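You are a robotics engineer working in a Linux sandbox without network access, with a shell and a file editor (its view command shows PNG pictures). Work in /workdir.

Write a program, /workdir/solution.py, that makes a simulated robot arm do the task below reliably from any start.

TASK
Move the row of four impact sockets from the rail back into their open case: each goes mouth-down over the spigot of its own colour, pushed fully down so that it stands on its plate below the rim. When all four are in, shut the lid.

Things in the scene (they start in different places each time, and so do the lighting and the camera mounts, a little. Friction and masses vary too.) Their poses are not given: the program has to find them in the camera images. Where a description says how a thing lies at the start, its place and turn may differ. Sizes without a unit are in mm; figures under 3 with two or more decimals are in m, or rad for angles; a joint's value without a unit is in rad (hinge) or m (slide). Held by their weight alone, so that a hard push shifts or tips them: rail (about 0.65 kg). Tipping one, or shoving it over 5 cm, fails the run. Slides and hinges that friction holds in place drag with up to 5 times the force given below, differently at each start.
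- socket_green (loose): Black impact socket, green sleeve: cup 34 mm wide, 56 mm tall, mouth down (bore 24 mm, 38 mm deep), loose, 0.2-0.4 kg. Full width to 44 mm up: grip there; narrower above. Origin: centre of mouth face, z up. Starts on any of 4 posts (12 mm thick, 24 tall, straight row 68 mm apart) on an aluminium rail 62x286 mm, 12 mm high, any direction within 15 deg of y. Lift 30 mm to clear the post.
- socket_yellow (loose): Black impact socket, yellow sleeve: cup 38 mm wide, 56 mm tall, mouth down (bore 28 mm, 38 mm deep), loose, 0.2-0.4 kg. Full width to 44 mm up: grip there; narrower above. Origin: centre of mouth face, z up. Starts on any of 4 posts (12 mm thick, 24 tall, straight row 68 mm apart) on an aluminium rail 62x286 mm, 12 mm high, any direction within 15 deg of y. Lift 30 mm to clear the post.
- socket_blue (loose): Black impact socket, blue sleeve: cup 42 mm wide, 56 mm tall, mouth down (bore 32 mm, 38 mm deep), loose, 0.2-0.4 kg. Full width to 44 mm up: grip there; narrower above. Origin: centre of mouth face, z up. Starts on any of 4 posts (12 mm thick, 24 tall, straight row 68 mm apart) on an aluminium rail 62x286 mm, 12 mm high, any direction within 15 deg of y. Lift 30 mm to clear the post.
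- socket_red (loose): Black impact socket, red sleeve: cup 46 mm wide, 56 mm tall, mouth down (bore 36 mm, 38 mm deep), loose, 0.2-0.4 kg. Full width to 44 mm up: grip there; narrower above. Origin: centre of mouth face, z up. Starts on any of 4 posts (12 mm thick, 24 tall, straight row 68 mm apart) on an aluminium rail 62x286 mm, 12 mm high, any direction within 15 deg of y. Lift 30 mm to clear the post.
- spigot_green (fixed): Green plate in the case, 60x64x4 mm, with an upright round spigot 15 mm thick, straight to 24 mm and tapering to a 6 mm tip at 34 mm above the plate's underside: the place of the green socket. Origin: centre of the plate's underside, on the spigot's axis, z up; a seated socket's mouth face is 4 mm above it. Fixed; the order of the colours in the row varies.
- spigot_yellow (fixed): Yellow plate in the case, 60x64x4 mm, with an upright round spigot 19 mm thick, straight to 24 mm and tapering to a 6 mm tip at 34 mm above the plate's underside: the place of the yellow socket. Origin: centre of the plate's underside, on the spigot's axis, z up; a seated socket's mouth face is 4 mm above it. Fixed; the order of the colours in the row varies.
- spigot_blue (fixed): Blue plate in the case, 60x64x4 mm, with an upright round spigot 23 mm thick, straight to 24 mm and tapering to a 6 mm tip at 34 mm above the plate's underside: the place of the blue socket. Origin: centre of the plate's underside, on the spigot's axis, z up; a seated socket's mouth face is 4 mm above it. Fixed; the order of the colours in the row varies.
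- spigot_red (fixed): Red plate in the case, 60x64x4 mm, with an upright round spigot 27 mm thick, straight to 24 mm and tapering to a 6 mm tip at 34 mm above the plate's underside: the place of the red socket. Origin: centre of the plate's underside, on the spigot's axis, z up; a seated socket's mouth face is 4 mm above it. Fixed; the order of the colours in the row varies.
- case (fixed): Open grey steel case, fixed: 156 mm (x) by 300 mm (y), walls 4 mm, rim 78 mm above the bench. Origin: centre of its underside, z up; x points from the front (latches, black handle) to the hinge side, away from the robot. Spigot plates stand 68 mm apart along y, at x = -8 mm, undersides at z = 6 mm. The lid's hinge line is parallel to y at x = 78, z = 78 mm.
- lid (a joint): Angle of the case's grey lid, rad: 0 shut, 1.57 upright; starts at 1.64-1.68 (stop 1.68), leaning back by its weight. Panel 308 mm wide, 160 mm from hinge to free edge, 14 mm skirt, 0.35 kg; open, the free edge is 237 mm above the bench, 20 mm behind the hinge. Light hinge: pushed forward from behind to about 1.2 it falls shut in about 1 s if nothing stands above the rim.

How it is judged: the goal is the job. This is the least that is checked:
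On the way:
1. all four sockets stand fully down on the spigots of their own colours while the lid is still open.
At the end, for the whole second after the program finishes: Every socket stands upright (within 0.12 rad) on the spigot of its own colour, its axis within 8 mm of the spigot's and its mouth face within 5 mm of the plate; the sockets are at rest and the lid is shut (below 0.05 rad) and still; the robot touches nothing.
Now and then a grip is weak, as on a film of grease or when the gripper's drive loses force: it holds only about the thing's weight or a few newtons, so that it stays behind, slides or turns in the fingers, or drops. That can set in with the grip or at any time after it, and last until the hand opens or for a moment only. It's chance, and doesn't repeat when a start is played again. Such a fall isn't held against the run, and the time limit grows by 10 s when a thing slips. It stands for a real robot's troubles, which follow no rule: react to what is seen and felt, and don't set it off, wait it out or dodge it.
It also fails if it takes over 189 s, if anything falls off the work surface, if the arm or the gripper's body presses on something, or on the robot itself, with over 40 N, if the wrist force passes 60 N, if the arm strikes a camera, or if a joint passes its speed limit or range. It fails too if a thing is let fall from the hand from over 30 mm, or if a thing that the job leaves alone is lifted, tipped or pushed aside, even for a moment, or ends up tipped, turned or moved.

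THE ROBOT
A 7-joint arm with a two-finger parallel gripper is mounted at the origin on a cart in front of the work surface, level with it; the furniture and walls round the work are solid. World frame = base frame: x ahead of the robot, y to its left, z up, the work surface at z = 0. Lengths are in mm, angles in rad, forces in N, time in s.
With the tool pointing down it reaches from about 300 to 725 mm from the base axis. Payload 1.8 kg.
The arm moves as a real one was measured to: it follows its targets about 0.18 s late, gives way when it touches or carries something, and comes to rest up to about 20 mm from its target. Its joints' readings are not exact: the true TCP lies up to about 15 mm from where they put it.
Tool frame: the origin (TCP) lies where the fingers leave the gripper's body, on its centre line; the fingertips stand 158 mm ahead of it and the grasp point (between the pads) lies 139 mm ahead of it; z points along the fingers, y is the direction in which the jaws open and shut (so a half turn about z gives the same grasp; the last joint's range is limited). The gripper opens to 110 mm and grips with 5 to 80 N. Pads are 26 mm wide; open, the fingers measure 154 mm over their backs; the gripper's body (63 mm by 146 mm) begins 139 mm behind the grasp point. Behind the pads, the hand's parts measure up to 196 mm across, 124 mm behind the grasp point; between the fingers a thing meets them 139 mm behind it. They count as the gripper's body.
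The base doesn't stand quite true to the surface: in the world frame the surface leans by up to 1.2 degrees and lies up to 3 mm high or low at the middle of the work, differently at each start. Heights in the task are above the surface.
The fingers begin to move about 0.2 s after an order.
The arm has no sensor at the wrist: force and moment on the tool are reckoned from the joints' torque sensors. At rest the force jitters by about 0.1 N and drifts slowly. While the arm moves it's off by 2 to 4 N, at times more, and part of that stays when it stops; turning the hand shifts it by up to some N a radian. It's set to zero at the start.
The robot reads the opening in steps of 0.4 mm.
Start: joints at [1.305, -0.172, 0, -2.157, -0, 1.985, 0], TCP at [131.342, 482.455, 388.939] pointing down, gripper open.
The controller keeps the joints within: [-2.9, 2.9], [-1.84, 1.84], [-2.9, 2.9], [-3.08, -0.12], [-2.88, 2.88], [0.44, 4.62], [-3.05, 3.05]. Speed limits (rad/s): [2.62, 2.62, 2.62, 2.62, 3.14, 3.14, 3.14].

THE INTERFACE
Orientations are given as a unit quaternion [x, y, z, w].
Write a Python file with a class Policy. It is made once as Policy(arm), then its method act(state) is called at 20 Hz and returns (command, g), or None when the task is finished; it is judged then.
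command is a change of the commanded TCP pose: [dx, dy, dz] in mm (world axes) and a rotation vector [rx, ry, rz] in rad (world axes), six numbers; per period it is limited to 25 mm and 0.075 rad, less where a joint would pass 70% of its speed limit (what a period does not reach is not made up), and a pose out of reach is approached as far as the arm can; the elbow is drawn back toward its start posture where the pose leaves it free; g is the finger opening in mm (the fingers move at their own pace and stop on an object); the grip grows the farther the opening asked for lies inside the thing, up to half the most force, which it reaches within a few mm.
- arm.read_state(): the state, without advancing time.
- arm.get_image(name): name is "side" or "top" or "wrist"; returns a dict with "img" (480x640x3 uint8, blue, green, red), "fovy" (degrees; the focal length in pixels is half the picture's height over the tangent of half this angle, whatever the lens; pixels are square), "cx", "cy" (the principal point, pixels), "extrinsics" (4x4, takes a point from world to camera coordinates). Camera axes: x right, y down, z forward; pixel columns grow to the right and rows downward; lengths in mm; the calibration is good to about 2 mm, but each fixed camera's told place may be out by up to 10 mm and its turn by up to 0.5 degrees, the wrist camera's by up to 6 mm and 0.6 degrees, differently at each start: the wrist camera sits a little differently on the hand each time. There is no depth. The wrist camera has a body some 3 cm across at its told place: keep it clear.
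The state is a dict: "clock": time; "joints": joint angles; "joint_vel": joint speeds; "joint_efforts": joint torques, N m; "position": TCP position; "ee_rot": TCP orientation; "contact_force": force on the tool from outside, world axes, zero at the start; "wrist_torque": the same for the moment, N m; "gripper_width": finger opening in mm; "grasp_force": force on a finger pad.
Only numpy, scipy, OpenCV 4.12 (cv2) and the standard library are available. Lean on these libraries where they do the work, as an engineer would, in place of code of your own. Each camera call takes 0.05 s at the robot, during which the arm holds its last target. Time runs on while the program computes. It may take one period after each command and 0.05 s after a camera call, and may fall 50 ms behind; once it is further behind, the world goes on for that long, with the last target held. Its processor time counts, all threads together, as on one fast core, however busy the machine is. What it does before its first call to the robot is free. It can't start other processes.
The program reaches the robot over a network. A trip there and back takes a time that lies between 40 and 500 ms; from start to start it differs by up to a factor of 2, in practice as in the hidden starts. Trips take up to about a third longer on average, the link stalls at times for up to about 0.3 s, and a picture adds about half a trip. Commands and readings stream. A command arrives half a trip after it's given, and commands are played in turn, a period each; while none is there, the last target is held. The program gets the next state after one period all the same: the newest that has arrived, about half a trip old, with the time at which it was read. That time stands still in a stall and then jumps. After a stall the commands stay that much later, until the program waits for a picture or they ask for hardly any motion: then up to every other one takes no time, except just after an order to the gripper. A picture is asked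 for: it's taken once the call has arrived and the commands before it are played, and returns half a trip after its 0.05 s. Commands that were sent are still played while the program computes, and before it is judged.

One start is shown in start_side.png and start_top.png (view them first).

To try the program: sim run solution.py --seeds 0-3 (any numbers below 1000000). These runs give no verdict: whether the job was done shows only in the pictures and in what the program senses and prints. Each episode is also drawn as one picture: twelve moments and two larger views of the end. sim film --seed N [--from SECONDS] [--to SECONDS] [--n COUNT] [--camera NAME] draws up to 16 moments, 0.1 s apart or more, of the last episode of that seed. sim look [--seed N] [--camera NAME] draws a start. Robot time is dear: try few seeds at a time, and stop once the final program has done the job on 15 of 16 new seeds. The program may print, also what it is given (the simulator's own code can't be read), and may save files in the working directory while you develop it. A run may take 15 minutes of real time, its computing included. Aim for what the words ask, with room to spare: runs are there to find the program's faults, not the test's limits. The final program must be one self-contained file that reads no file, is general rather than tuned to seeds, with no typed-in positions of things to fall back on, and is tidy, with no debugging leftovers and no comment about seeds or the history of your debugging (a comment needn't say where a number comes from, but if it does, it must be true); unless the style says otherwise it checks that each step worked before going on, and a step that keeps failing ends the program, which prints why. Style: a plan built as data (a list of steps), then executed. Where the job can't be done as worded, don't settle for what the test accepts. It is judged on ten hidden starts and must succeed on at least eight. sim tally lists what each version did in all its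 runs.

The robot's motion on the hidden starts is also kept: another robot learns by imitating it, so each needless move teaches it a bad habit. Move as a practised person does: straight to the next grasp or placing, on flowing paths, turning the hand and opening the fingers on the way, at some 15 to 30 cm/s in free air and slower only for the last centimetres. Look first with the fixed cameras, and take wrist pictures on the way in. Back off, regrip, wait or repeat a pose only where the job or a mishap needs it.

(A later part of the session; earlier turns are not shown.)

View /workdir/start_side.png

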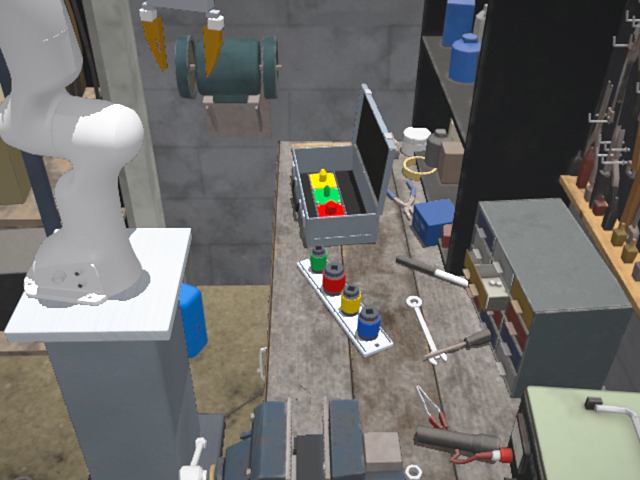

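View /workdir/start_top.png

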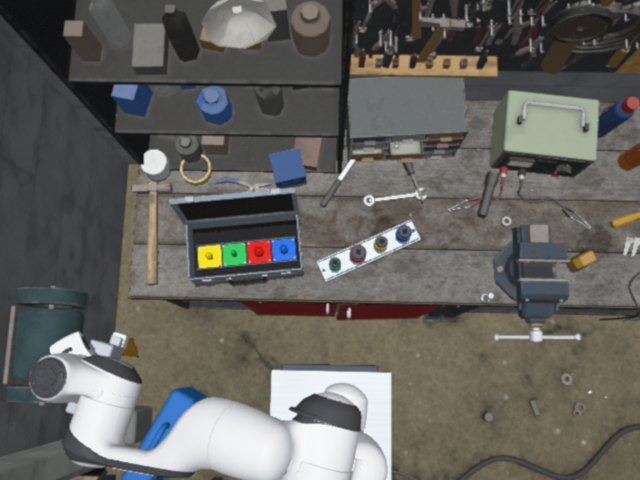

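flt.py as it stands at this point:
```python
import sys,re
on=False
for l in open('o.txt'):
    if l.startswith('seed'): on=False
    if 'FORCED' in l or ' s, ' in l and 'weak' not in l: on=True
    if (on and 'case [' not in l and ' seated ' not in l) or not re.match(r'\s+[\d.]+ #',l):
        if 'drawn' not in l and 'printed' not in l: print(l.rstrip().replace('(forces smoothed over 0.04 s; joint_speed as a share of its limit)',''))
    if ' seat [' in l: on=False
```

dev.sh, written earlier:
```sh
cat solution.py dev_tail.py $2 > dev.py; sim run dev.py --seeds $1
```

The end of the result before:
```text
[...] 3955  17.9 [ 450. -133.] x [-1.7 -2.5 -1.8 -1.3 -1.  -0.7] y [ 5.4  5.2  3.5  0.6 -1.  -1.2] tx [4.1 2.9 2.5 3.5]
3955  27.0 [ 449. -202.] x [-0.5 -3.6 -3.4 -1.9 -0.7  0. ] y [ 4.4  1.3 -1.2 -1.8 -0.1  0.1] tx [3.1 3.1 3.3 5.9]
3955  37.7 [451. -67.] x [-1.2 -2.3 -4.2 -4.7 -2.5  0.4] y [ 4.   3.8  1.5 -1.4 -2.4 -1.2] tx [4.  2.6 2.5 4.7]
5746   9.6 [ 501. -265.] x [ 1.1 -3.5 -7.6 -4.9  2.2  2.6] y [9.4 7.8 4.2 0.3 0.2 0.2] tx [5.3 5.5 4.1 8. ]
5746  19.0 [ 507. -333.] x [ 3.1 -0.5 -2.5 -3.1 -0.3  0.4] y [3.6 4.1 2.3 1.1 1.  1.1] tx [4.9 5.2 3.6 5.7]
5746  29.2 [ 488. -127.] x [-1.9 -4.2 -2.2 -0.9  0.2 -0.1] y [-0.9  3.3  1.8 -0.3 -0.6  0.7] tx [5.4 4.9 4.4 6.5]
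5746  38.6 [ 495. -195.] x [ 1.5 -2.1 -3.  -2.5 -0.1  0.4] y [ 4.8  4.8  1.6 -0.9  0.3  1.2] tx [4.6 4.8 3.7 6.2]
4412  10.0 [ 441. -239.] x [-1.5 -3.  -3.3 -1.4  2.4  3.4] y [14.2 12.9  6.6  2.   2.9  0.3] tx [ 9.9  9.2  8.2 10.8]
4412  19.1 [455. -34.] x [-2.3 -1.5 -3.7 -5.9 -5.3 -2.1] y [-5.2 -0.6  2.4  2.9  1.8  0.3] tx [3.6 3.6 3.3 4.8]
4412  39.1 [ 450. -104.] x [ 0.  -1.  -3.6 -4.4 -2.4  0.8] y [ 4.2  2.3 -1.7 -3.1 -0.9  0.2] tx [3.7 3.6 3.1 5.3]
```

```bash
cd /workdir; sh dev.sh 70-77 drop_tail.py > o.txt; python3 flt.py | grep -vE "#[23] (socket|grip|held|seat)" | cut -c1-140
```

```bash
cd /workdir; sed -n '1,/^# -* the job/p' solution.py
```

```text
seed 70: ran (77.26 s, 0.82 s of it while the program computed)
  peaks : {'wrist_N': 11.7, 'joint_speed': 0.4}
    FORCED DROP green 0.05 [-103.2 -502.4  142.4]
    38.1 s, place green: the socket slipped out
     38.4 #9 search green [ 575.4 -219.4   16.7] d [ 105.  -397.2    6.2] tilt [ 4.5 57.1] sup 0.76
     41.1 #10 socket green [ 563.4 -166.8    9.7] d [-16.1   0.8  -6.5] tilt [ -5.3 -56.9] sup 0.86
     45.0 #10 grip 25.3 15.7 [-0.7  0.   1.4] [ 45.4 -21.2 -84.5] 34.0 60.0
    45.1 s, pick green: the fingers did not close on the socket
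     46.6 #11 search green [ 557.9 -221.4   14.4] d [  87.5 -399.2    3.9] tilt [ 5.  56.9] sup 0.75
     48.0 #12 socket green [ 562.8 -166.8    8.2] d [ 0.4  2.9 -2.8] tilt [ -5.4 -56.9] sup 0.86
     51.8 #12 grip 28.7 18.2 [ 0.1  0.2 -0.2] [ 45.7 -20.5 -83.7] 34.0 60.0
     55.5 #13 held [473.6 176.7 125. ] d [ 0.2  2.7 -2.1] tilt [-1.  -6.2] sup 0.25
     58.9 #13 seat [ 0.3  0.9 15.7] [-2.4 -0.6  9.3]
    58.9 s, place green: the socket did not go fully down
     60.0 #14 held [480.9 181.3 124.1] d [ 0.4  0.1 -1.1] tilt [-3.1 -2.2] sup 0.29
     63.2 #14 seat [-5.3  2.5 16.4] [-4.2 -1.8  9.6]
    63.2 s, place green: the socket did not go fully down
     64.3 #15 held [486.4 188.5 104.2] d [ 0.3 -0.2 -0.4] tilt [-3.4 -2.5] sup 0.29
     66.4 #15 seat [ 0.7  0.3 14.1] [-0.3 -0.9  8. ]
    66.4 s, place green: the socket did not go fully down
     67.6 #16 held [479.1 181.2 107.3] d [ 0.2 -0.1 -0.5] tilt [-3.6 -2. ] sup 0.28
     69.7 #16 seat [-0.3  1.2  2.7] [-0.1 -2.2 11.6]
    Done after 75.5 s: all sockets seated, lid shut.
    /workdir/d/r_7906815884.pkl
seed 71: ran (51.64 s, 0.25 s of it while the program computed)
  peaks : {'wrist_N': 10.75, 'joint_speed': 0.23}
    FORCED DROP red 0.53 [ -23.1 -127.5  144.5]
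    17.1 s, place red: the socket slipped out
     17.4 #5 search red [492.4 141.9   7.3] d [   9.3 -139.6    1.8] tilt [-1.7  1.6] sup 0.84
     18.9 #6 socket red [490.9 142.    8.8] d [-1.5  0.1  1.5] tilt [-1.2  1.1] sup 0.94
     22.5 #6 grip 43.5 40.0 [-0.1 -0.3  0.9] [ -1.6  -1.7 -90. ] 46.0 72.0
     24.0 #7 held [486.9 273.6 107.5] d [0.  0.7 0.8] tilt [-1.   1.1] sup 0.29
     26.1 #7 seat [-1.5  0.5  1.1] [-8.8 -0.1 12.2]
    Done after 49.9 s: all sockets seated, lid shut.
    /workdir/d/r_7836819174.pkl
seed 72: ran (81.73 s, 1.12 s of it while the program computed)
  peaks : {'wrist_N': 7.64, 'joint_speed': 0.67}
    FORCED DROP blue 0.23 [  3.3 282.2 144.8]
    26.3 s, place blue: the socket slipped out
     26.6 #7 search blue [481.9  29.1   6. ] d [ 38.4 220.5  -6.5] tilt [-0.7  0.6] sup 0.80
     29.2 #8 socket blue [486.7  34.5  59. ] d [5.5 4.8 1. ] tilt [ 1.2 -1.5] sup 0.79
     32.9 #8 grip 38.9 40.0 [ 0.3 -0.5  1.2] [-46.4  -0.5  89.7] 42.0 68.0
     39.2 #8 down [2.1 2.3 6.3] [ 1.2 -1.3  0.2] [ 26.9  35.9 143.1]
     43.2 #9 socket blue [452.6 220.9  23.8] d [-9.6  1.5  0.3] tilt [-45.7  34.6] sup 0.15
     47.8 #9 grip 49.9 39.9 [2.9 0.7 3.1] [-27.5 -36.7 143.1] 42.0 68.0
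    48.0 s, pick blue: the fingers did not close on the socket
     49.3 #10 search blue [452.5 219.3  22.4] d [  9.1 410.7   9.9] tilt [-25.6  51.1] sup 0.79
     51.5 #11 socket blue [455.5 216.9  22.7] d [ 2.9 -2.4  0.3] tilt [-24.6  51.7] sup 0.85
     55.2 #11 grip 39.3 39.9 [1.  0.3 6.3] [-41.  -20.5 116.6] 42.0 68.0
     58.8 #12 held [ 438.2 -185.9  133.2] d [ 0.1  0.7 -1.2] tilt [-1.4  7.7] sup 0.44
     61.9 #12 seat [1.4 0.3 1.5] [-2.  -1.2  0.7]
    70.1 s, place yellow: the grip was weak, gripped again
    Done after 80.1 s: all sockets seated, lid shut.
    /workdir/d/r_7921419935.pkl
seed 73: ran (73.35 s, 0.72 s of it while the program computed)
  peaks : {'wrist_N': 22.04, 'joint_speed': 0.68}
    FORCED DROP red 0.53 [ -6.2 126.5 144. ]
    7.1 s, place red: the socket slipped out
      7.4 #3 search red [521.7 -88.8  29.9] d [47.5 97.1 16.4] tilt [-4.4 57.1] sup 0.63
     10.2 #4 socket red [519.  -32.5  32.9] d [1.3 4.5 5.5] tilt [  4.9 -57.1] sup 0.77
     13.9 #4 grip 53.3 40.1 [2.7 0.3 7.6] [ -1.9 -11.6   4.7] 56.0 82.0
     19.1 #4 down [0.2 0.7 1. ] [ 1.3  9.9 10.9] [   0.     0.  -121.3]
     23.4 #5 socket red [546.7 141.6  27.9] d [ 1.5 10.6  1.6] tilt [-49.1  29.3] sup 0.70
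     27.0 #5 grip 43.5 40.5 [ 0.1 -0.4  1.9] [-23.8 -39.2 -31.3] 46.0 72.0
     30.6 #6 held [ 470.1 -175.8  143.2] d [-0.2 -0.3  1.6] tilt [-4.   5.8] sup 0.34
     33.7 #6 seat [1.1 3.8 5.9] [0.5 9.1 3.8]
    Done after 71.7 s: all sockets seated, lid shut.
    /workdir/d/r_7877432331.pkl
seed 74: ran (73.85 s, 2.52 s of it while the program computed)
  peaks : {'wrist_N': 8.38, 'joint_speed': 0.24}
    FORCED DROP blue 0.28 [ 35.3 328.5 144.8]
    28.6 s, place blue: the socket slipped out
     30.6 #8 search blue [686.5  56.7  41.3] d [255.9 159.3  18.8] tilt [-11.8  55.9] sup 0.40
     32.5 #9 search blue [680.1 113.8  40.4] d [247.3 202.6  19.1] tilt [-12.5  54.9] sup 0.35
    35.4 s, find blue: the socket is nowhere to be seen
     40.1 #13 search blue [681.3 113.7  36.9] d [248.4 204.2  20.9] tilt [-12.2  54.9] sup 0.36
    43.1 s, find blue: the socket is nowhere to be seen
     47.4 #17 search blue [680.8 114.6  36.6] d [248.2 198.1  20.8] tilt [-10.5  54.8] sup 0.34
    50.4 s, find blue: the socket is nowhere to be seen
     54.7 #21 search blue [682.1 113.8  36.1] d [247.7 244.5  21.9] tilt [-13.1  54.7] sup 0.36
    57.8 s, find blue: the socket is nowhere to be seen
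     62.0 #25 search blue [682.1 114.3  35.6] d [247.7 245.4  21.6] tilt [-12.2  54.6] sup 0.34
    64.9 s, find blue: the socket is nowhere to be seen
     69.3 #29 search blue [681.  115.4  35.4] d [254.2 221.9  21.9] tilt [-12.8  55.2] sup 0.32
    72.1 s, find blue: the socket is nowhere to be seen
    Giving up: 'find blue' did not succeed in 6 tries.
    /workdir/d/r_8001075254.pkl
seed 75: ran (67.04 s, 0.97 s of it while the program computed)
  peaks : {'wrist_N': 17.95, 'joint_speed': 0.71}
    FORCED DROP red 0.24 [ -23.4 -378.7  143.6]
    26.4 s, place red: the socket slipped out
     26.6 #7 search red [612.2 -45.8  10.4] d [ 112.2 -179.4    2. ] tilt [42.9 30.4] sup 0.72
     29.3 #8 socket red [673.8 -14.8  30.7] d [22.7  3.4 -0.4] tilt [-42.9 -29.8] sup 0.06
    31.0 s, pick red: the fingers met something on the way down
     32.4 #9 search red [643.  -78.2  21.6] d [ 143.  -211.8   13.2] tilt [54.2 18.4] sup 0.80
     38.1 #10 socket red [690.  -59.4  17.2] d [-2.3  2.  -2.8] tilt [-54.1 -18.5] sup 0.75
     40.8 #10 grip 43.5 40.0 [ 1.4 -0.2  1. ] [ 14.7 -43.4  18.8] 46.0 72.0
     44.6 #11 held [510.4 127.7 119.6] d [-0.3  1.1  1.3] tilt [-6.4 -8.2] sup 0.32
     47.1 #11 seat [ 1.2 -3.1  4.7] [-5.1  7.8 11.1]
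    Done after 65.4 s: all sockets seated, lid shut.
    /workdir/d/r_8016805524.pkl
seed 76: ran (81.26 s, 0.8 s of it while the program computed)
  peaks : {'wrist_N': 6.82, 'joint_speed': 0.41}
    FORCED DROP green 0.65 [-20.  -16.9 144. ]
    8.6 s, place green: the socket slipped out
      8.9 #4 search green [433.1 125.4  22.3] d [ -42.1 -138.4   11. ] tilt [-1.1 57.2] sup 0.78
     11.7 #5 socket green [430.  175.5  22.1] d [-2.1 -1.9  2.6] tilt [  1.1 -57.3] sup 0.77
     15.4 #5 grip 53.3 40.1 [-0.2  0.8  1. ] [-3.3 11.4  0.8] 56.0 82.0
     19.6 #5 down [ 0.8 -0.4 -0.9] [-0.6  0.3 11.9] [ -0.    0.  -27.6]
     22.2 #6 socket green [ 552.6 -117.7   16.6] d [ 3.2 -6.5 -5.6] tilt [-26.6 -50. ] sup 0.47
     25.9 #6 grip 32.1 8.1 [ 0.6 -0.4  0.3] [ 0.   0.  62.4] 34.0 60.0
     29.8 #6 down [ 0.4 -1.2 -0.3] [-1.8 -0.   3. ] [-0.   0.  32.4]
     32.5 #7 socket green [ 554.9 -121.4   17. ] d [-5.2 -0.4 -5.2] tilt [-47.8 -31.1] sup 0.77
     36.3 #7 grip 28.7 40.0 [0.5 1.9 3.6] [ 24.6 -38.7  32.4] 34.0 60.0
    38.1 s, place green: the grip was weak, gripped again
     42.7 #8 held [480.9 245.2 126.9] d [-0.1 -2.   0.5] tilt [-5.2  5.1] sup 0.30
     45.9 #8 seat [-2.4 -1.5  5.6] [ 0.4 -0.9  2.5]
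    Done after 79.5 s: all sockets seated, lid shut.
    /workdir/d/r_8079879064.pkl
seed 77: ran (75.36 s, 1.61 s of it while the program computed)
  peaks : {'wrist_N': 5.52, 'joint_speed': 0.56}
    FORCED DROP green 0.05 [ 46.5 504.4 144.2]
    27.5 s, place green: the socket slipped out
     27.8 #7 search green [635.8 154.4  15.1] d [188.2 481.   -0.7] tilt [-18.3  54.3] sup 0.75
     29.5 #8 socket green [625.  205.6   6.3] d [ 5.9  1.9 -8.6] tilt [ 16.3 -54.5] sup 0.53
    29.5 s, pick green: the socket lies otherwise than it seemed
     32.0 #9 socket green [640.2 162.5  16.3] d [0.3 6.3 3.6] tilt [-19.1  54. ] sup 0.79
    32.0 s, pick green: the socket lies otherwise than it seemed
     34.7 #10 socket green [622.8 205.2   8.7] d [ 0.  -6.3 -8.1] tilt [ 16.8 -54.3] sup 0.50
     38.3 #10 grip 31.0 39.9 [0.5 1.4 1.4] [  3.8 -10.8 109.4] 34.0 60.0
    40.0 s, set_down green: the grip was weak, gripped again
     44.2 #10 down [ 1.1 -0.2  4.9] [-0.5 -1.4  5.9] [-0.2  0.2 43.1]
     47.2 #11 socket green [552.8  74.8   8.4] d [-4.4  0.5 -4.6] tilt [-42.  -38.6] sup 0.78
     50.8 #11 grip 29.5 40.1 [-0.1 -0.3  1.3] [ 31.3 -33.5  43.1] 34.0 60.0
     54.4 #12 held [ 450.5 -309.2  126.3] d [0.1 1.2 0.1] tilt [-1.1 -3. ] sup 0.39
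     56.7 #12 seat [-3.6  1.6  2.4] [-1.2  4.7  5.4]
    Done after 73.8 s: all sockets seated, lid shut.
    /workdir/d/r_8083140324.pkl
8 run
```

```text
"""Move four impact sockets from their rail onto the spigots of their case, then shut the lid.

The top camera gives the rough layout. A wrist picture above each socket and each spigot
gives the exact places, by fitting the known outlines to the colour edges. The plan is a
list of steps; a step that goes wrong names the steps that make up for it.
Lengths are in mm, angles in rad, forces in N, times in s.
"""
import itertools
from collections import Counter, deque, namedtuple

import cv2
import numpy as np
from scipy.ndimage import maximum_filter1d, uniform_filter1d
from scipy.spatial.transform import Rotation

cv2.setNumThreads(1)

# Sockets
RADIUS = {"green": 17.0, "yellow": 19.0, "blue": 21.0, "red": 23.0}
SOCKET_HEIGHT, SHOULDER = 56.0, 44.0
CAP_SHARE = 0.74            # radius of the narrow top, as a share of the full radius
DRIVE_HALF = 6.35           # half the side of the dark square in the top
SLEEVE_SPAN = (9.5, 42.5)   # heights above the mouth between which the sleeve shows
SLEEVE_INSET = 0.5          # how far its edge appears inside the full radius when seen end on
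LIP_INSET = 1.9             # the same for the inner edge of its lip

# Rail and case
PITCH, RAIL_HALF, RAIL_TOP, POST_HEIGHT = 68.0, (31.0, 143.0), 12.0, 24.0
PLATE_X, PLATE_TOP, PLATE_HALF, SPIGOT_HEIGHT = -8.0, 10.0, (30.0, 32.0), 30.0
CASE_HALF, WALL, RIM = (78.0, 150.0), 4.0, 78.0
LID_OPEN, LID_LENGTH, LID_HALF, LID_SKIRT = 1.68, 160.0, 154.0, 14.0
LID_EDGE_X, LID_EDGE_Z = 98.0, 237.0

# Hand
GRASP_POINT = 139.0         # ahead of the TCP
TIP, PAD_HALF = 19.0, 13.0  # fingertips ahead of the grasp point; half a pad's width
WRIST = 350.0               # the wrist's centre behind the grasp point
GRIP_HEIGHT = 29.0          # grasp point above the mouth of a held socket
CARRY_HEIGHT = 143.0        # grasp point above the bench when a socket is carried
HIGH = 300.0                # grasp point above the bench when passing over the open lid
LEAN, MAX_LEAN = 0.8, 0.95  # of the fingers from the vertical: to turn a socket over, and at most
SQUEEZE = 14.0              # how far inside a socket the fingers are ordered
FIRM_GRIP, BUMP = 30.0, 12.0

# Motion
PERIOD = 0.05
FAST, BRISK, MEDIUM, SLOW, TURN_RATE = 270.0, 200.0, 160.0, 60.0, 1.2
MAX_TRIES = 6

# Vision
HUE = {"green": (55, 82), "yellow": (23, 38), "blue": (98, 122), "red": (-10, 8), "finger": (12, 22)}
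MIN_CHROMA = 22
SQUARE_CONTRAST = 0.13      # least darkening that counts as a socket's drive square
EDGE_WEIGHT = 0.6           # 1/px: trust in one edge point, against the doubt in a guess

X, Y, Z = np.eye(3)


# ---------------------------------------------------------------- geometry

class Pose:
    """A rigid placement: position p and rotation r."""

    def __init__(self, p, r=Rotation.identity()):
        self.p, self.r = np.array(p, float), r

    def __mul__(self, other):
        return Pose(self.apply(other.p), self.r * other.r)

    def apply(self, points):
        return self.r.apply(np.array(points, float)) + self.p

    def inv(self):
        return Pose(-self.r.inv().apply(self.p), self.r.inv())

    def shifted(self, offset):
        return Pose(self.p + offset, self.r)

    def at_height(self, z):
        return Pose([*self.p[:2], z], self.r)

    @property
    def axis(self):
        return self.r.apply(Z)

    @property
    def yaw(self):
        x = self.r.apply(X)
        return np.arctan2(x[1], x[0])


def turn(axis, angle):
    return Rotation.from_rotvec(axis * angle)


def pointing_down(yaw):
    """Tool orientation with the fingers down and the camera's side of the hand toward yaw."""
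    return turn(Z, yaw) * turn(X, np.pi)


def attitude_of(pose):
    """A hand's orientation as its lean (about x and y) and its yaw; going straight from one
    such triple to another never takes the wrist past its stop."""
    lean = turn_between(-Z, pose.axis)
    return np.r_[lean.as_rotvec()[:2], Pose(pose.p, lean.inv() * pose.r).yaw]


def hand_poses(rows):
    """Hand poses from rows of position and attitude."""
    leans = Rotation.from_rotvec(np.c_[rows[:, 3:5], np.zeros(len(rows))])
    turns = leans * Rotation.from_rotvec(rows[:, 5:] * Z) * turn(X, np.pi)
    return [Pose(p, r) for p, r in zip(rows[:, :3], turns)]


def turn_between(a, b):
    return Rotation.align_vectors(b, a)[0]


def angle_between(a, b):
    return np.arccos(np.clip(np.dot(a, b), -1, 1))


def unit(v):
    return v / np.maximum(np.linalg.norm(v, axis=-1, keepdims=True), 1e-9)


def ring(radius, z, count=40):
    angles = np.linspace(0, 2 * np.pi, count, endpoint=False)
    return np.c_[radius * np.cos(angles), radius * np.sin(angles), np.full(count, z)]


def sleeve_centre(socket):
    return socket.apply(np.mean(SLEEVE_SPAN) * Z)


def socket_at(centre, axis):
    """Pose of a socket with its sleeve about this centre and its top toward axis."""
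    return Pose(centre - np.mean(SLEEVE_SPAN) * axis, turn_between(Z, axis))


# ---------------------------------------------------------------- vision

Outline = namedtuple("Outline", "colour points normals")  # body points, outward normals in the picture
Fit = namedtuple("Fit", "pose support")                   # support: share of the outline found


class Picture:
    """One camera image with its geometry and its colour maps."""

    def __init__(self, shot):
        self.hsv = cv2.cvtColor(shot["img"], cv2.COLOR_BGR2HSV)
        self.height, self.width = self.hsv.shape[:2]
        self.focal = self.height / 2 / np.tan(np.radians(shot["fovy"]) / 2)
        self.centre = np.array([shot["cx"], shot["cy"]])
        extrinsics = np.array(shot["extrinsics"])
        self.camera = Pose(extrinsics[:3, 3], Rotation.from_matrix(extrinsics[:3, :3])).inv()
        self.hand = None
        self._tints = {}

    def project(self, points):
        local = self.camera.r.apply(np.asarray(points) - self.camera.p, inverse=True)
        return self.focal * local[..., :2] / np.maximum(local[..., 2:], 1.0) + self.centre

    def on_plane(self, pixels, z):
        """The world points at height z that the pixels show."""
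        flat = (np.asarray(pixels) - self.centre) / self.focal
        rays = self.camera.r.apply(np.concatenate([flat, np.ones_like(flat[..., :1])], -1))
        return self.camera.p + rays * (z - self.camera.p[2]) / rays[..., 2:]

    def tint(self, colour):
        """Chroma of the pixels of this colour, zero elsewhere."""
        if colour not in self._tints:
            low, high = HUE[colour]
            hue, saturation, value = cv2.split(self.hsv)
            right_hue = cv2.LUT(hue, np.uint8((np.arange(256) - low) % 180 <= high - low))
            chroma = cv2.multiply(saturation, value, scale=1 / 255) * right_hue
            vivid = cv2.dilate(np.uint8((saturation > 75) & (chroma > MIN_CHROMA)), np.ones((3, 3), np.uint8))
            self._tints[colour] = np.float32(chroma * vivid)
        return self._tints[colour]

    def hidden(self, bodies=()):
        """Mask of the fingers and of the given convex bodies (clouds of world points)."""
        mask = cv2.morphologyEx(np.uint8(self.tint("finger") > 30), cv2.MORPH_OPEN, np.ones((5, 5), np.uint8))
        for points in bodies:
            cv2.fillConvexPoly(mask, cv2.convexHull(np.int32(self.project(points))), 1)
        return np.float32(cv2.dilate(mask, np.ones((5, 5), np.uint8)))


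def sample(image, pixels, outside=0.0):
    grid = np.float32(pixels).reshape(len(pixels), -1, 2)
    values = cv2.remap(image, grid, None, cv2.INTER_LINEAR, borderValue=outside)
    return values.reshape(pixels.shape[:-1])


def socket_body(colour, pose):
    return pose.apply(np.vstack([ring(RADIUS[colour] + 1, z, 16) for z in (0, SOCKET_HEIGHT)]))


def along_edges(picture, pose, colour, starts, ends, inside, spacing):
    """Points spread along straight edges of a body, their normals facing away from `inside`."""
    counts = np.maximum(1, np.linalg.norm(ends - starts, axis=1) // spacing).astype(int)
    edge = np.repeat(np.arange(len(counts)), counts)
    share = np.concatenate([(np.arange(n) + 0.5) / n for n in counts])[:, None]
    a, b = picture.project(pose.apply(starts)), picture.project(pose.apply(ends))
    normals = unit((b - a)[:, ::-1] * [1, -1])
    normals *= np.sign(np.sum(normals * (a - picture.project(pose.apply(inside))), 1))[:, None]
    return Outline(colour, starts[edge] + share * (ends - starts)[edge], normals[edge])


def silhouette(picture, pose, colour, corners):
    """Outline of the convex body with these corners."""
    hull = corners[cv2.convexHull(np.float32(picture.project(pose.apply(corners))), returnPoints=False)[:, 0]]
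    return along_edges(picture, pose, colour, hull, np.roll(hull, 1, 0), corners.mean(0), 3.0)


def sleeve_outline(colour):
    """Model of a socket's sleeve: its silhouette, and its border with the black end facing the camera."""
    radius = RADIUS[colour]

    def outlines(picture, pose):
        eye = pose.inv().apply(picture.camera.p)
        rims = np.vstack([ring(radius - SLEEVE_INSET * unit(eye)[2] ** 2, z) for z in SLEEVE_SPAN])
        z = SLEEVE_SPAN[1] + 1 if eye[2] > SLEEVE_SPAN[1] else SLEEVE_SPAN[0]
        border = ring(radius - LIP_INSET, z)
        border = border[unit(border[:, :2]) @ unit(eye[:2]) > 0.2]
        inward = picture.project(pose.apply([0, 0, z])) - picture.project(pose.apply(border))
        return [silhouette(picture, pose, colour, rims), Outline(colour, border, unit(inward))]
    return outlines


def plate_corners(y, margin=0.0):
    half = np.add(PLATE_HALF, margin)
    return np.array([[1, 1, 0], [1, -1, 0], [-1, -1, 0], [-1, 1, 0]]) * [*half, 0] + [PLATE_X, y, PLATE_TOP]


def plate_outline(slots):
    """Model of the case: the edges of the plates, given the y of each colour's plate."""

    def outlines(picture, pose):
        found = []
        for colour, y in slots.items():
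            corners = plate_corners(y)
            found.append(along_edges(picture, pose, colour, corners, np.roll(corners, 1, 0), corners.mean(0), 4.0))
        return found
    return outlines


def finger_outline(opening):
    """Model of the fingers, about the grasp point: the tip edge and the far edge of each pad."""

    def outlines(picture, pose):
        found = []
        for y in (-opening / 2, opening / 2):
            corners = np.array([[PAD_HALF, y, TIP], [-PAD_HALF, y, TIP], [-PAD_HALF, y, TIP - 50]])
            found.append(along_edges(picture, pose, "finger", corners[:2], corners[1:], [0, y, TIP - 25], 1.5))
        return found
    return outlines


def align(picture, model, pose, reach):
    """Slide a body level, by up to reach (mm), to where its outline best matches the colours."""
    margin = int(reach * picture.focal / np.linalg.norm(pose.p - picture.camera.p)) + 1
    score = np.zeros((2 * margin + 1,) * 2, np.float32)
    for colour, points, normals in model(picture, pose):
        pixels = picture.project(pose.apply(points))
        low = np.floor(pixels.min(0)) - 5
        size = np.int32(np.ceil(pixels.max(0)) + 6 - low)
        template = np.zeros(size[::-1], np.float32)
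        for offset, sign in ((-1, 1), (4, -1)):
            u, v = np.int32(np.round(pixels + offset * normals - low)).T
            np.add.at(template, (v, u), sign)
        crop = np.float32([[1, 0, margin - low[0]], [0, 1, margin - low[1]]])
        window = cv2.warpAffine(picture.tint(colour), crop, tuple(int(n) + 2 * margin for n in size))
        score += cv2.matchTemplate(cv2.blur(np.float32(window > MIN_CHROMA), (3, 3)), template, cv2.TM_CCORR)
    shift = np.array(cv2.minMaxLoc(score)[3]) - margin
    return Pose(picture.on_plane(picture.project(pose.p) + shift, pose.p[2]), pose.r)


def find_edges(picture, outline, pose, reach, hidden):
    """For each outline point, the distance along its normal (px) to the nearest colour edge, or NaN."""
    steps = np.arange(-reach - 2, reach + 4, 0.5)
    pixels = picture.project(pose.apply(outline.points))
    rays = pixels[:, None] + steps[:, None] * outline.normals[:, None]
    profile = sample(picture.tint(outline.colour), rays)
    peak = maximum_filter1d(profile, 5, axis=1)
    inner, outer = peak[:, 2:-7], peak[:, 9:]
    here, after = profile[:, 4:-5] - inner / 2, profile[:, 5:-4] - inner / 2
    is_edge = (here >= 0) & (after < 0) & (inner > MIN_CHROMA) & (outer < 0.3 * inner)
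    is_edge &= sample(hidden, rays[:, 6:-3], outside=1.0) == 0
    distance = np.where(is_edge, steps[4:-5] + 0.5 * here / np.maximum(here - after, 1e-6), np.inf)
    nearest = distance[np.arange(len(distance)), np.abs(distance).argmin(1)]
    return np.where(np.isfinite(nearest), nearest, np.nan)


def fit(picture, model, guess, doubt, hidden, reaches=(8, 4, 2)):
    """Fit a body's outline to the colour edges. doubt: how far the guess may be out, as
    shifts along and turns about the body's own axes."""
    doubt, state, pose, support = np.maximum(doubt, 1e-6), np.zeros(6), guess, 0.0
    for reach in reaches:
        outlines = model(picture, pose)
        gaps = np.concatenate([find_edges(picture, o, pose, reach, hidden) for o in outlines])
        seen = np.isfinite(gaps)
        if seen.sum() < 8:
            return Fit(guess, 0.0)
        points = np.vstack([o.points for o in outlines])[seen]
        normals = np.vstack([o.normals for o in outlines])[seen]
        start = picture.project(pose.apply(points))
        nudged = [points + 1e-3 * d * e for d, e in zip(doubt[:3], np.eye(3))]
        nudged += [points + 1e-3 * d * np.cross(e, points) for d, e in zip(doubt[3:], np.eye(3))]
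        slopes = np.array([np.sum((picture.project(pose.apply(n)) - start) * normals, 1) for n in nudged]).T * 1e3
        matrix, wanted = np.vstack([slopes, np.eye(6)]), np.r_[gaps[seen], -state]
        step = np.zeros(6)
        for _ in range(6):  # least squares, reweighted so that stray edges lose their pull
            misfit = (slopes @ step - gaps[seen]) * 4 / reach
            weights = np.r_[EDGE_WEIGHT / np.sqrt(1 + misfit ** 2), np.ones(6)]
            step = np.linalg.lstsq(matrix * weights[:, None], wanted * weights)[0]
        state += step
        pose = pose * Pose((step * doubt)[:3], Rotation.from_rotvec((step * doubt)[3:]))
        support = np.sum(np.abs(slopes @ step - gaps[seen]) < 1.0) / len(gaps)
    return Fit(pose, support)


def drive_square(picture, socket, reach):
    """Look for the dark square in a socket's top, within reach (mm) of where this pose puts it.
    Returns the contrast of its weakest side (0 to 1)."""
    shade = np.float32(picture.hsv[..., 2]) + 5
    steps = np.arange(-reach, reach + 0.1, 1.0)
    centres = np.array([[x, y, SOCKET_HEIGHT] for x in steps for y in steps])
    side = np.array([[[DRIVE_HALF + gap, along, 0] for along in (-3.5, 0, 3.5)] for gap in (-1.5, 1.5)])
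    angles = np.add.outer(np.arange(9) * np.pi / 18, np.arange(4) * np.pi / 2).ravel()
    squares = np.array([turn(Z, a).apply(side.reshape(-1, 3)) for a in angles]).reshape(-1, 3)
    pixels = picture.project(socket.apply((centres[:, None] + squares).reshape(-1, 3)))
< truncated lines 333-379 >
...@ unit(picture.camera.p - centre)
        ends = [end for end in (-1, 1) if end * facing > -0.4]
        if (seen.support > best.support and -12 < centre[2] - floor - RADIUS[colour] < 50
                and all(is_black(picture, colour, seen.pose.apply(ring(3, SOCKET_HEIGHT / 2 + 25 * end, 4))) for end in ends)):
            best = seen
        if best.support > 0.7 and axis is axes[-1]:
            break
    return best


def colour_blobs(picture, colour, z, smallest, largest):
    """Centres, on the plane at height z, of the patches of a colour with an area (mm2) in the range."""
    _, _, stats, centres = cv2.connectedComponentsWithStats(np.uint8(picture.tint(colour) > MIN_CHROMA))
    points = picture.on_plane(centres, z)[1:]
    areas = stats[1:, cv2.CC_STAT_AREA] * (np.linalg.norm(points - picture.camera.p, axis=1) / picture.focal) ** 2
    return points[(areas > smallest) & (areas < largest)]


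def colour_spots(picture, colour, z, ignore):
    """Places on the plane at height z, some 4 cm apart, where a colour shows outside the polygon `ignore`."""
    mask = np.uint8(picture.tint(colour) > 1.5 * MIN_CHROMA)
    cv2.fillConvexPoly(mask, np.int32(np.round(picture.project(ignore))), 0)
    points = picture.on_plane(np.argwhere(mask)[:, ::-1], z)
    _, cell_of, counts = np.unique(points[:, :2] // 40, axis=0, return_inverse=True, return_counts=True)
    return [points[cell_of == i].mean(0) for i in np.flatnonzero(counts > 25)]


def socket_candidates(picture, colour):
    """Places within reach where the top camera may show a standing socket of this colour.
    From above, a sleeve is a crescent on the camera's side of the socket."""
    crescents = colour_blobs(picture, colour, RAIL_TOP + SLEEVE_SPAN[1] - 8, 25, 1500)
    points = crescents + 0.7 * RADIUS[colour] * unit((crescents - picture.camera.p) * [1, 1, 0])
    return points[np.linalg.norm(points[:, :2], axis=1) < 800]


def best_row(candidates):
    """Of candidate points per colour, the four that best form a straight row along y.
    Returns the row's pose, each colour's y in it, and the misfit."""
    rows = np.array(list(itertools.product(*candidates.values())))
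    if not len(rows):
        return None, None, np.inf
    slots = (rows[..., 1].argsort(1).argsort(1) - 1.5) * PITCH
    centres = rows.mean(1)
    directions = unit(np.sum(slots[..., None] * rows, 1))
    misfits = np.linalg.norm(centres[:, None] + slots[..., None] * directions[:, None] - rows, axis=2).max(1)
    misfits[directions[:, 1] < np.cos(0.6)] = np.inf
    best = misfits.argmin()
    pose = Pose(centres[best], turn(Z, -np.arcsin(directions[best, 0])))
    return pose, dict(zip(candidates, slots[best])), misfits[best]


# ---------------------------------------------------------------- clearance

Solid = namedtuple("Solid", "pose half")  # half sizes: (x, y, z) of a box or (radius, z) of a cylinder


def upright_solid(base, half, height):
    return Solid(base * Pose(height / 2 * Z), (*half, height / 2))


def walls(base, half, height):
    """The four walls of a tray: at -x, -y, +y and +x."""
    x, y, t = half[0] - WALL / 2, half[1] - WALL / 2, WALL / 2
    places = (([-x, 0, 0], (t, y)), ([0, -y, 0], (x, t)), ([0, y, 0], (x, t)), ([x, 0, 0], (t, y)))
    return [upright_solid(base * Pose(place), size, height) for place, size in places]


def hand_clouds(poses, opening, margin=0.0):
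    """World points on the hand and wrist, for each of some hand poses; margin widens the gripper's body."""
    fingers = [[x, side * (opening / 2 + share * min(2 + 0.45 * up, 43)), TIP - up]
               for up in (0, 8, 16, 28, 40, 55, 70, 90, 115, 140)
               for x in (-PAD_HALF, 0, PAD_HALF) for side in (-1, 1) for share in (0, 1)]
    body = list(itertools.product((-32 - margin, 32 + margin), np.linspace(-73 - margin, 73 + margin, 8),
                                  -GRASP_POINT - np.arange(0, 100, 22)))
    camera = list(itertools.product((50, 88), (-28, 10), (-185, -220)))
    points = np.vstack([fingers, body, camera, *(ring(70, z, 14) for z in (-250, -280))])
    ball = np.vstack([ring(75 * np.cos(a), 75 * np.sin(a), 12) for a in (-1.2, -0.6, 0)])
    clouds = []
    for pose in poses:
        wrist = pose.p - WRIST * pose.axis
        inward = -unit(wrist * [1, 1, 0])  # the wrist's housing bulges toward the base
        clouds.append(np.vstack([pose.apply(points), *(ball + wrist + d * inward for d in (0, 55, 110))]))
    return np.float32(clouds)


def clearances(world, solids):
    """For each cloud of world points, its least distance to the solids."""
    least = np.full(len(world), np.inf)
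    for pose, half in solids:
        local = np.abs((world - np.float32(pose.p)) @ np.float32(pose.r.as_matrix()))
        x, y, z = local.transpose(2, 0, 1)
        beyond = [v - h for v, h in zip((x, y, z) if len(half) == 3 else (np.hypot(x, y), z), half)]
        distance = np.sqrt(sum(np.maximum(b, 0) ** 2 for b in beyond)) + np.minimum(np.maximum.reduce(beyond), 0)
        least = np.minimum(least, distance.min(1))
    return least


def strain(hand):
    """How awkward a hand pose is for the arm: zero when it is comfortable."""
    wrist = hand.p - WRIST * hand.axis
    reach = np.hypot(*wrist[:2])
    twist = abs(attitude_of(hand)[2] - np.arctan2(wrist[1], wrist[0]))
    excess = [(370 - reach) / 40, (reach - 640) / 40, (wrist[0] - 590) / 30, (twist - 2.4) / 0.2,
              (angle_between(hand.axis, -Z) - MAX_LEAN) / 0.05]
    return np.sum(np.maximum(excess, 0))


def resting_tilt(held):
    """For a socket held so, the tilt nearest to upright in which the hand can set it down:
    0 (mouth down), pi/2 (on its side) or pi (mouth up)."""
    pitch = angle_between(held.axis, -Z)
    return next(tilt for tilt in (0, np.pi / 2, np.pi) if pitch - tilt < MAX_LEAN)


Grasp = namedtuple("Grasp", "pose width opening")


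def way_in(grasp):
    """The two hand poses that lead to a grasp: well off it, and just above it."""
    jaws = grasp.r.apply(Y)
    near = grasp.shifted(40 * unit(Z - jaws * jaws[2]))
    return near.shifted(-50 * grasp.axis), near


def crowding(poses, opening, solids, margin=10.0):
    """For each grasp pose, a cost for how near the hand comes to the solids on its way in, and for
    any solid that would end up between the fingers."""
    sweep = [p for pose in poses for p in (pose, pose.shifted(20 * Z), *way_in(pose), pose.shifted(90 * Z))]
    room = clearances(hand_clouds(sweep, opening, margin), solids).reshape(len(poses), -1).min(1)
    between = [[0, y, TIP - up] for y in np.arange(-opening / 2, opening / 2, 3) for up in (10, 30, 55)]
    caught = clearances(np.float32([pose.apply(between) for pose in poses]), solids) < 0
    return 0.4 * np.maximum(6 - room, 0) + 1.5 * (room < 0) + 10 * caught


def grasp_pose(colour, socket, jaws, ahead, width):
    """Hand pose about a socket's middle with these tool axes, drawn back to keep the tips off the floor."""
    pose = Pose(sleeve_centre(socket), Rotation.from_matrix(np.c_[np.cross(jaws, ahead), jaws, ahead]))
    tips = pose.apply([[x, y * (width / 2 + 8), TIP] for x in (-PAD_HALF, PAD_HALF) for y in (-1, 1)])
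    depth = socket_body(colour, socket)[:, 2].min() + 5 - tips[:, 2].min()
    return pose.shifted(ahead * max(depth, 0) / ahead[2])


def grasp_options(colour, socket):
    """Ways to grasp a fallen socket: (jaw direction, finger direction, width)."""
    diameter, axis = 2 * RADIUS[colour], socket.axis
    if abs(axis[2]) > 0.7:  # standing: any heading of the jaws, leaning if it is to be turned over
        for heading, lean in itertools.product(ring(1, 0, 24), (0, -0.4, 0.4, -LEAN, LEAN) if axis[2] < 0 else (0,)):
            jaws = unit(heading - axis * (heading @ axis))
            yield jaws, turn(jaws, lean).apply(-axis * np.sign(axis[2])), diameter
        return
    for sign, roll in itertools.product((-1, 1), (0, -0.2, 0.2, -0.4, 0.4, -0.6, 0.6)):  # lying: across, or end to end
        jaws = turn(axis, roll).apply(sign * unit(np.cross(axis, Z)))
        for lean in (0, -0.4, 0.4, -LEAN, LEAN):
            yield jaws, turn(jaws, lean).apply(unit(jaws * jaws[2] - Z)), diameter
        yield sign * axis, turn(axis, roll).apply(unit(axis * axis[2] - Z)), SOCKET_HEIGHT


def plan_grasp(colour, socket, solids, yaw):
    """The grasp of a fallen socket that keeps clear of the solids and leaves the fewest regrips,
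    turning the hand little from yaw."""
    options, ranked = list(grasp_options(colour, socket)), []
    for width in {option[2] for option in options}:
        poses = [grasp_pose(colour, socket, *option) for option in options if option[2] == width]
        costs = np.array([resting_tilt(p.inv() * socket) / (np.pi / 2) + 0.3 * (width == SOCKET_HEIGHT) + strain(p)
                          + 0.3 * angle_between(p.axis, -Z) + abs(p.r.apply(Y)[2]) + 0.1 * abs(attitude_of(p)[2] - yaw)
                          for p in poses])
        for gap, back in itertools.product((26, 14), (0, 7)):  # where it is tight, open less or reach less deep
            variants = [p * Pose(-back * Z) for p in poses]
            total = costs + 0.4 * (gap < 20) + 0.4 * (back > 0) + crowding(variants, width + gap, solids)
            ranked.append((total.min(), Grasp(variants[total.argmin()], width, width + gap)))
    return min(ranked, key=lambda entry: entry[0])[1]


# ---------------------------------------------------------------- motion

class Hand:
    """Moves the grasp point along smooth paths, trimming out the arm's sag and friction.
    Its motion methods are generators that yield one command per period."""

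    LAGS = np.arange(5, 18, 0.25)   # periods by which a reading may trail its command
    USUAL_LAG = 11

    def __init__(self, arm):
        self.arm = arm
        self.state = arm.read_state()
        self.opening = self.state["gripper_width"]
        self.goal = self.pose
        self.command = self.tcp
        self.trim = np.zeros(6)
        self.history = deque([(self.goal, self.trim)] * 20, maxlen=20)
        self.told_mount = self.true_mount = None

    @property
    def tcp(self):
        return Pose(self.state["position"], Rotation.from_quat(self.state["ee_rot"]))

    @property
    def pose(self):
        return self.tcp * Pose(GRASP_POINT * Z)

    @property
    def width(self):
        return self.state["gripper_width"]

    @property
    def force(self):
        return np.array(self.state["contact_force"])

    @property
    def grip(self):
        return self.state["grasp_force"]

    def feeler(self):
        """A test for the hand being pushed up harder than it is now."""
        rest = self.force[2]
        return lambda limit=BUMP: self.force[2] - rest > limit

    def look(self, name="wrist"):
        picture = Picture(self.arm.get_image(name))
        self.history.extend([self.history[-1]] * 6)  # the goal is held while the picture is fetched
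        if name == "wrist" and self.true_mount is not None:
            picture.hand = picture.camera * self.told_mount.inv()
            picture.camera = picture.hand * self.true_mount
        return picture

    def calibrate_camera(self):
        """Find where the wrist camera really sits, from its view of the fingers (arm at rest)."""
        picture, model = self.look(), finger_outline(self.width)
        nothing = np.zeros((picture.height, picture.width), np.float32)
        seen = fit(picture, model, self.pose, [4, 4, 4, 0, 0, 0.005], nothing, (20, 8, 3, 2))
        self.told_mount = self.pose.inv() * picture.camera
        self.true_mount = seen.pose.inv() * picture.camera
        return seen.support > 0.5

    def _update_trim(self):
        """Compare the reading with the goal it answers, and correct the trim sent with that goal."""
        now = self.pose
        goals, trims = zip(*reversed(self.history))
        turns = (Rotation.concatenate([g.r for g in goals]) * now.r.inv()).as_rotvec()
        table = np.c_[[g.p - now.p for g in goals], turns, trims]
        table = np.array([np.interp(self.LAGS, np.arange(len(table)), column) for column in table.T]).T
        misfit = (np.linalg.norm(table[:, :6] * [1, 1, 1, 100, 100, 100], axis=1)
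                  + 0.15 * np.abs(self.LAGS - self.USUAL_LAG))
        match = misfit.argmin()
        error, sent = table[match].reshape(2, 6)
        limit = np.repeat([5.0, 0.02], 3)
        change = np.clip(sent + np.clip(error, -limit, limit), -5 * limit, 5 * limit) - self.trim
        velocity = -np.gradient(table[:, :3], self.LAGS * PERIOD, axis=0)[match]
        if velocity[2] > 10 or np.linalg.norm(velocity[:2]) > 70:
            change[:2] = 0  # friction pulls other ways than in a descent, which is where the aim matters
        self.trim = self.trim + 0.25 * change

    def _tick(self, goal, trimming):
        if trimming:
            self._update_trim()
        self.goal = goal
        self.history.append((goal, self.trim))
        aim = Pose(goal.p + self.trim[:3], Rotation.from_rotvec(self.trim[3:]) * goal.r) * Pose(-GRASP_POINT * Z)
        step = np.r_[aim.p - self.command.p, (aim.r * self.command.r.inv()).as_rotvec()]
        step /= max(1.0, np.linalg.norm(step[:3]) / 24, np.linalg.norm(step[3:]) / 0.072)
        self.command = Pose(self.command.p + step[:3], Rotation.from_rotvec(step[3:]) * self.command.r)
        return step, self.opening

    def move(self, legs, watch=lambda: False, free=lambda: True):
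        """Flow through legs of (pose, speed), rounding the corners. Trims while free() says that
        nothing is touched. Stops early, and returns True, if watch() does."""
        knots = np.array([np.r_[p.p, attitude_of(p)] for p in (self.goal, *(pose for pose, _ in legs))])
        spans = np.diff(knots, axis=0)
        leans = np.linalg.norm(knots[:, 3:5], axis=1)
        turn_rates = TURN_RATE / (1 + 1.2 * np.maximum(leans[1:], leans[:-1]))  # a leaning hand works the joints harder
        durations = np.maximum(np.linalg.norm(spans[:, :3], axis=1) / [speed for _, speed in legs],
                               np.linalg.norm(spans[:, 3:], axis=1) / turn_rates)
        times = np.r_[0, np.cumsum(durations + 1e-6)]
        clock = np.arange(-4, times[-1] / PERIOD + 5) * PERIOD
        path = np.array([np.interp(clock, times, column) for column in knots.T]).T
        for window in (7, 3):
            path = uniform_filter1d(path, window, axis=0, mode="nearest")
        for goal in hand_poses(path[1:]):
            yield self._tick(goal, free())
            if watch():
                return True
        return False

    def wait(self, seconds, until=lambda: False, trimming=False):
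        """Hold the goal for so long, or until a condition is met; returns whether it was."""
        for _ in range(round(seconds / PERIOD)):
            if until():
                return True
            yield self._tick(self.goal, trimming)
        return until()


# ---------------------------------------------------------------- the job
```

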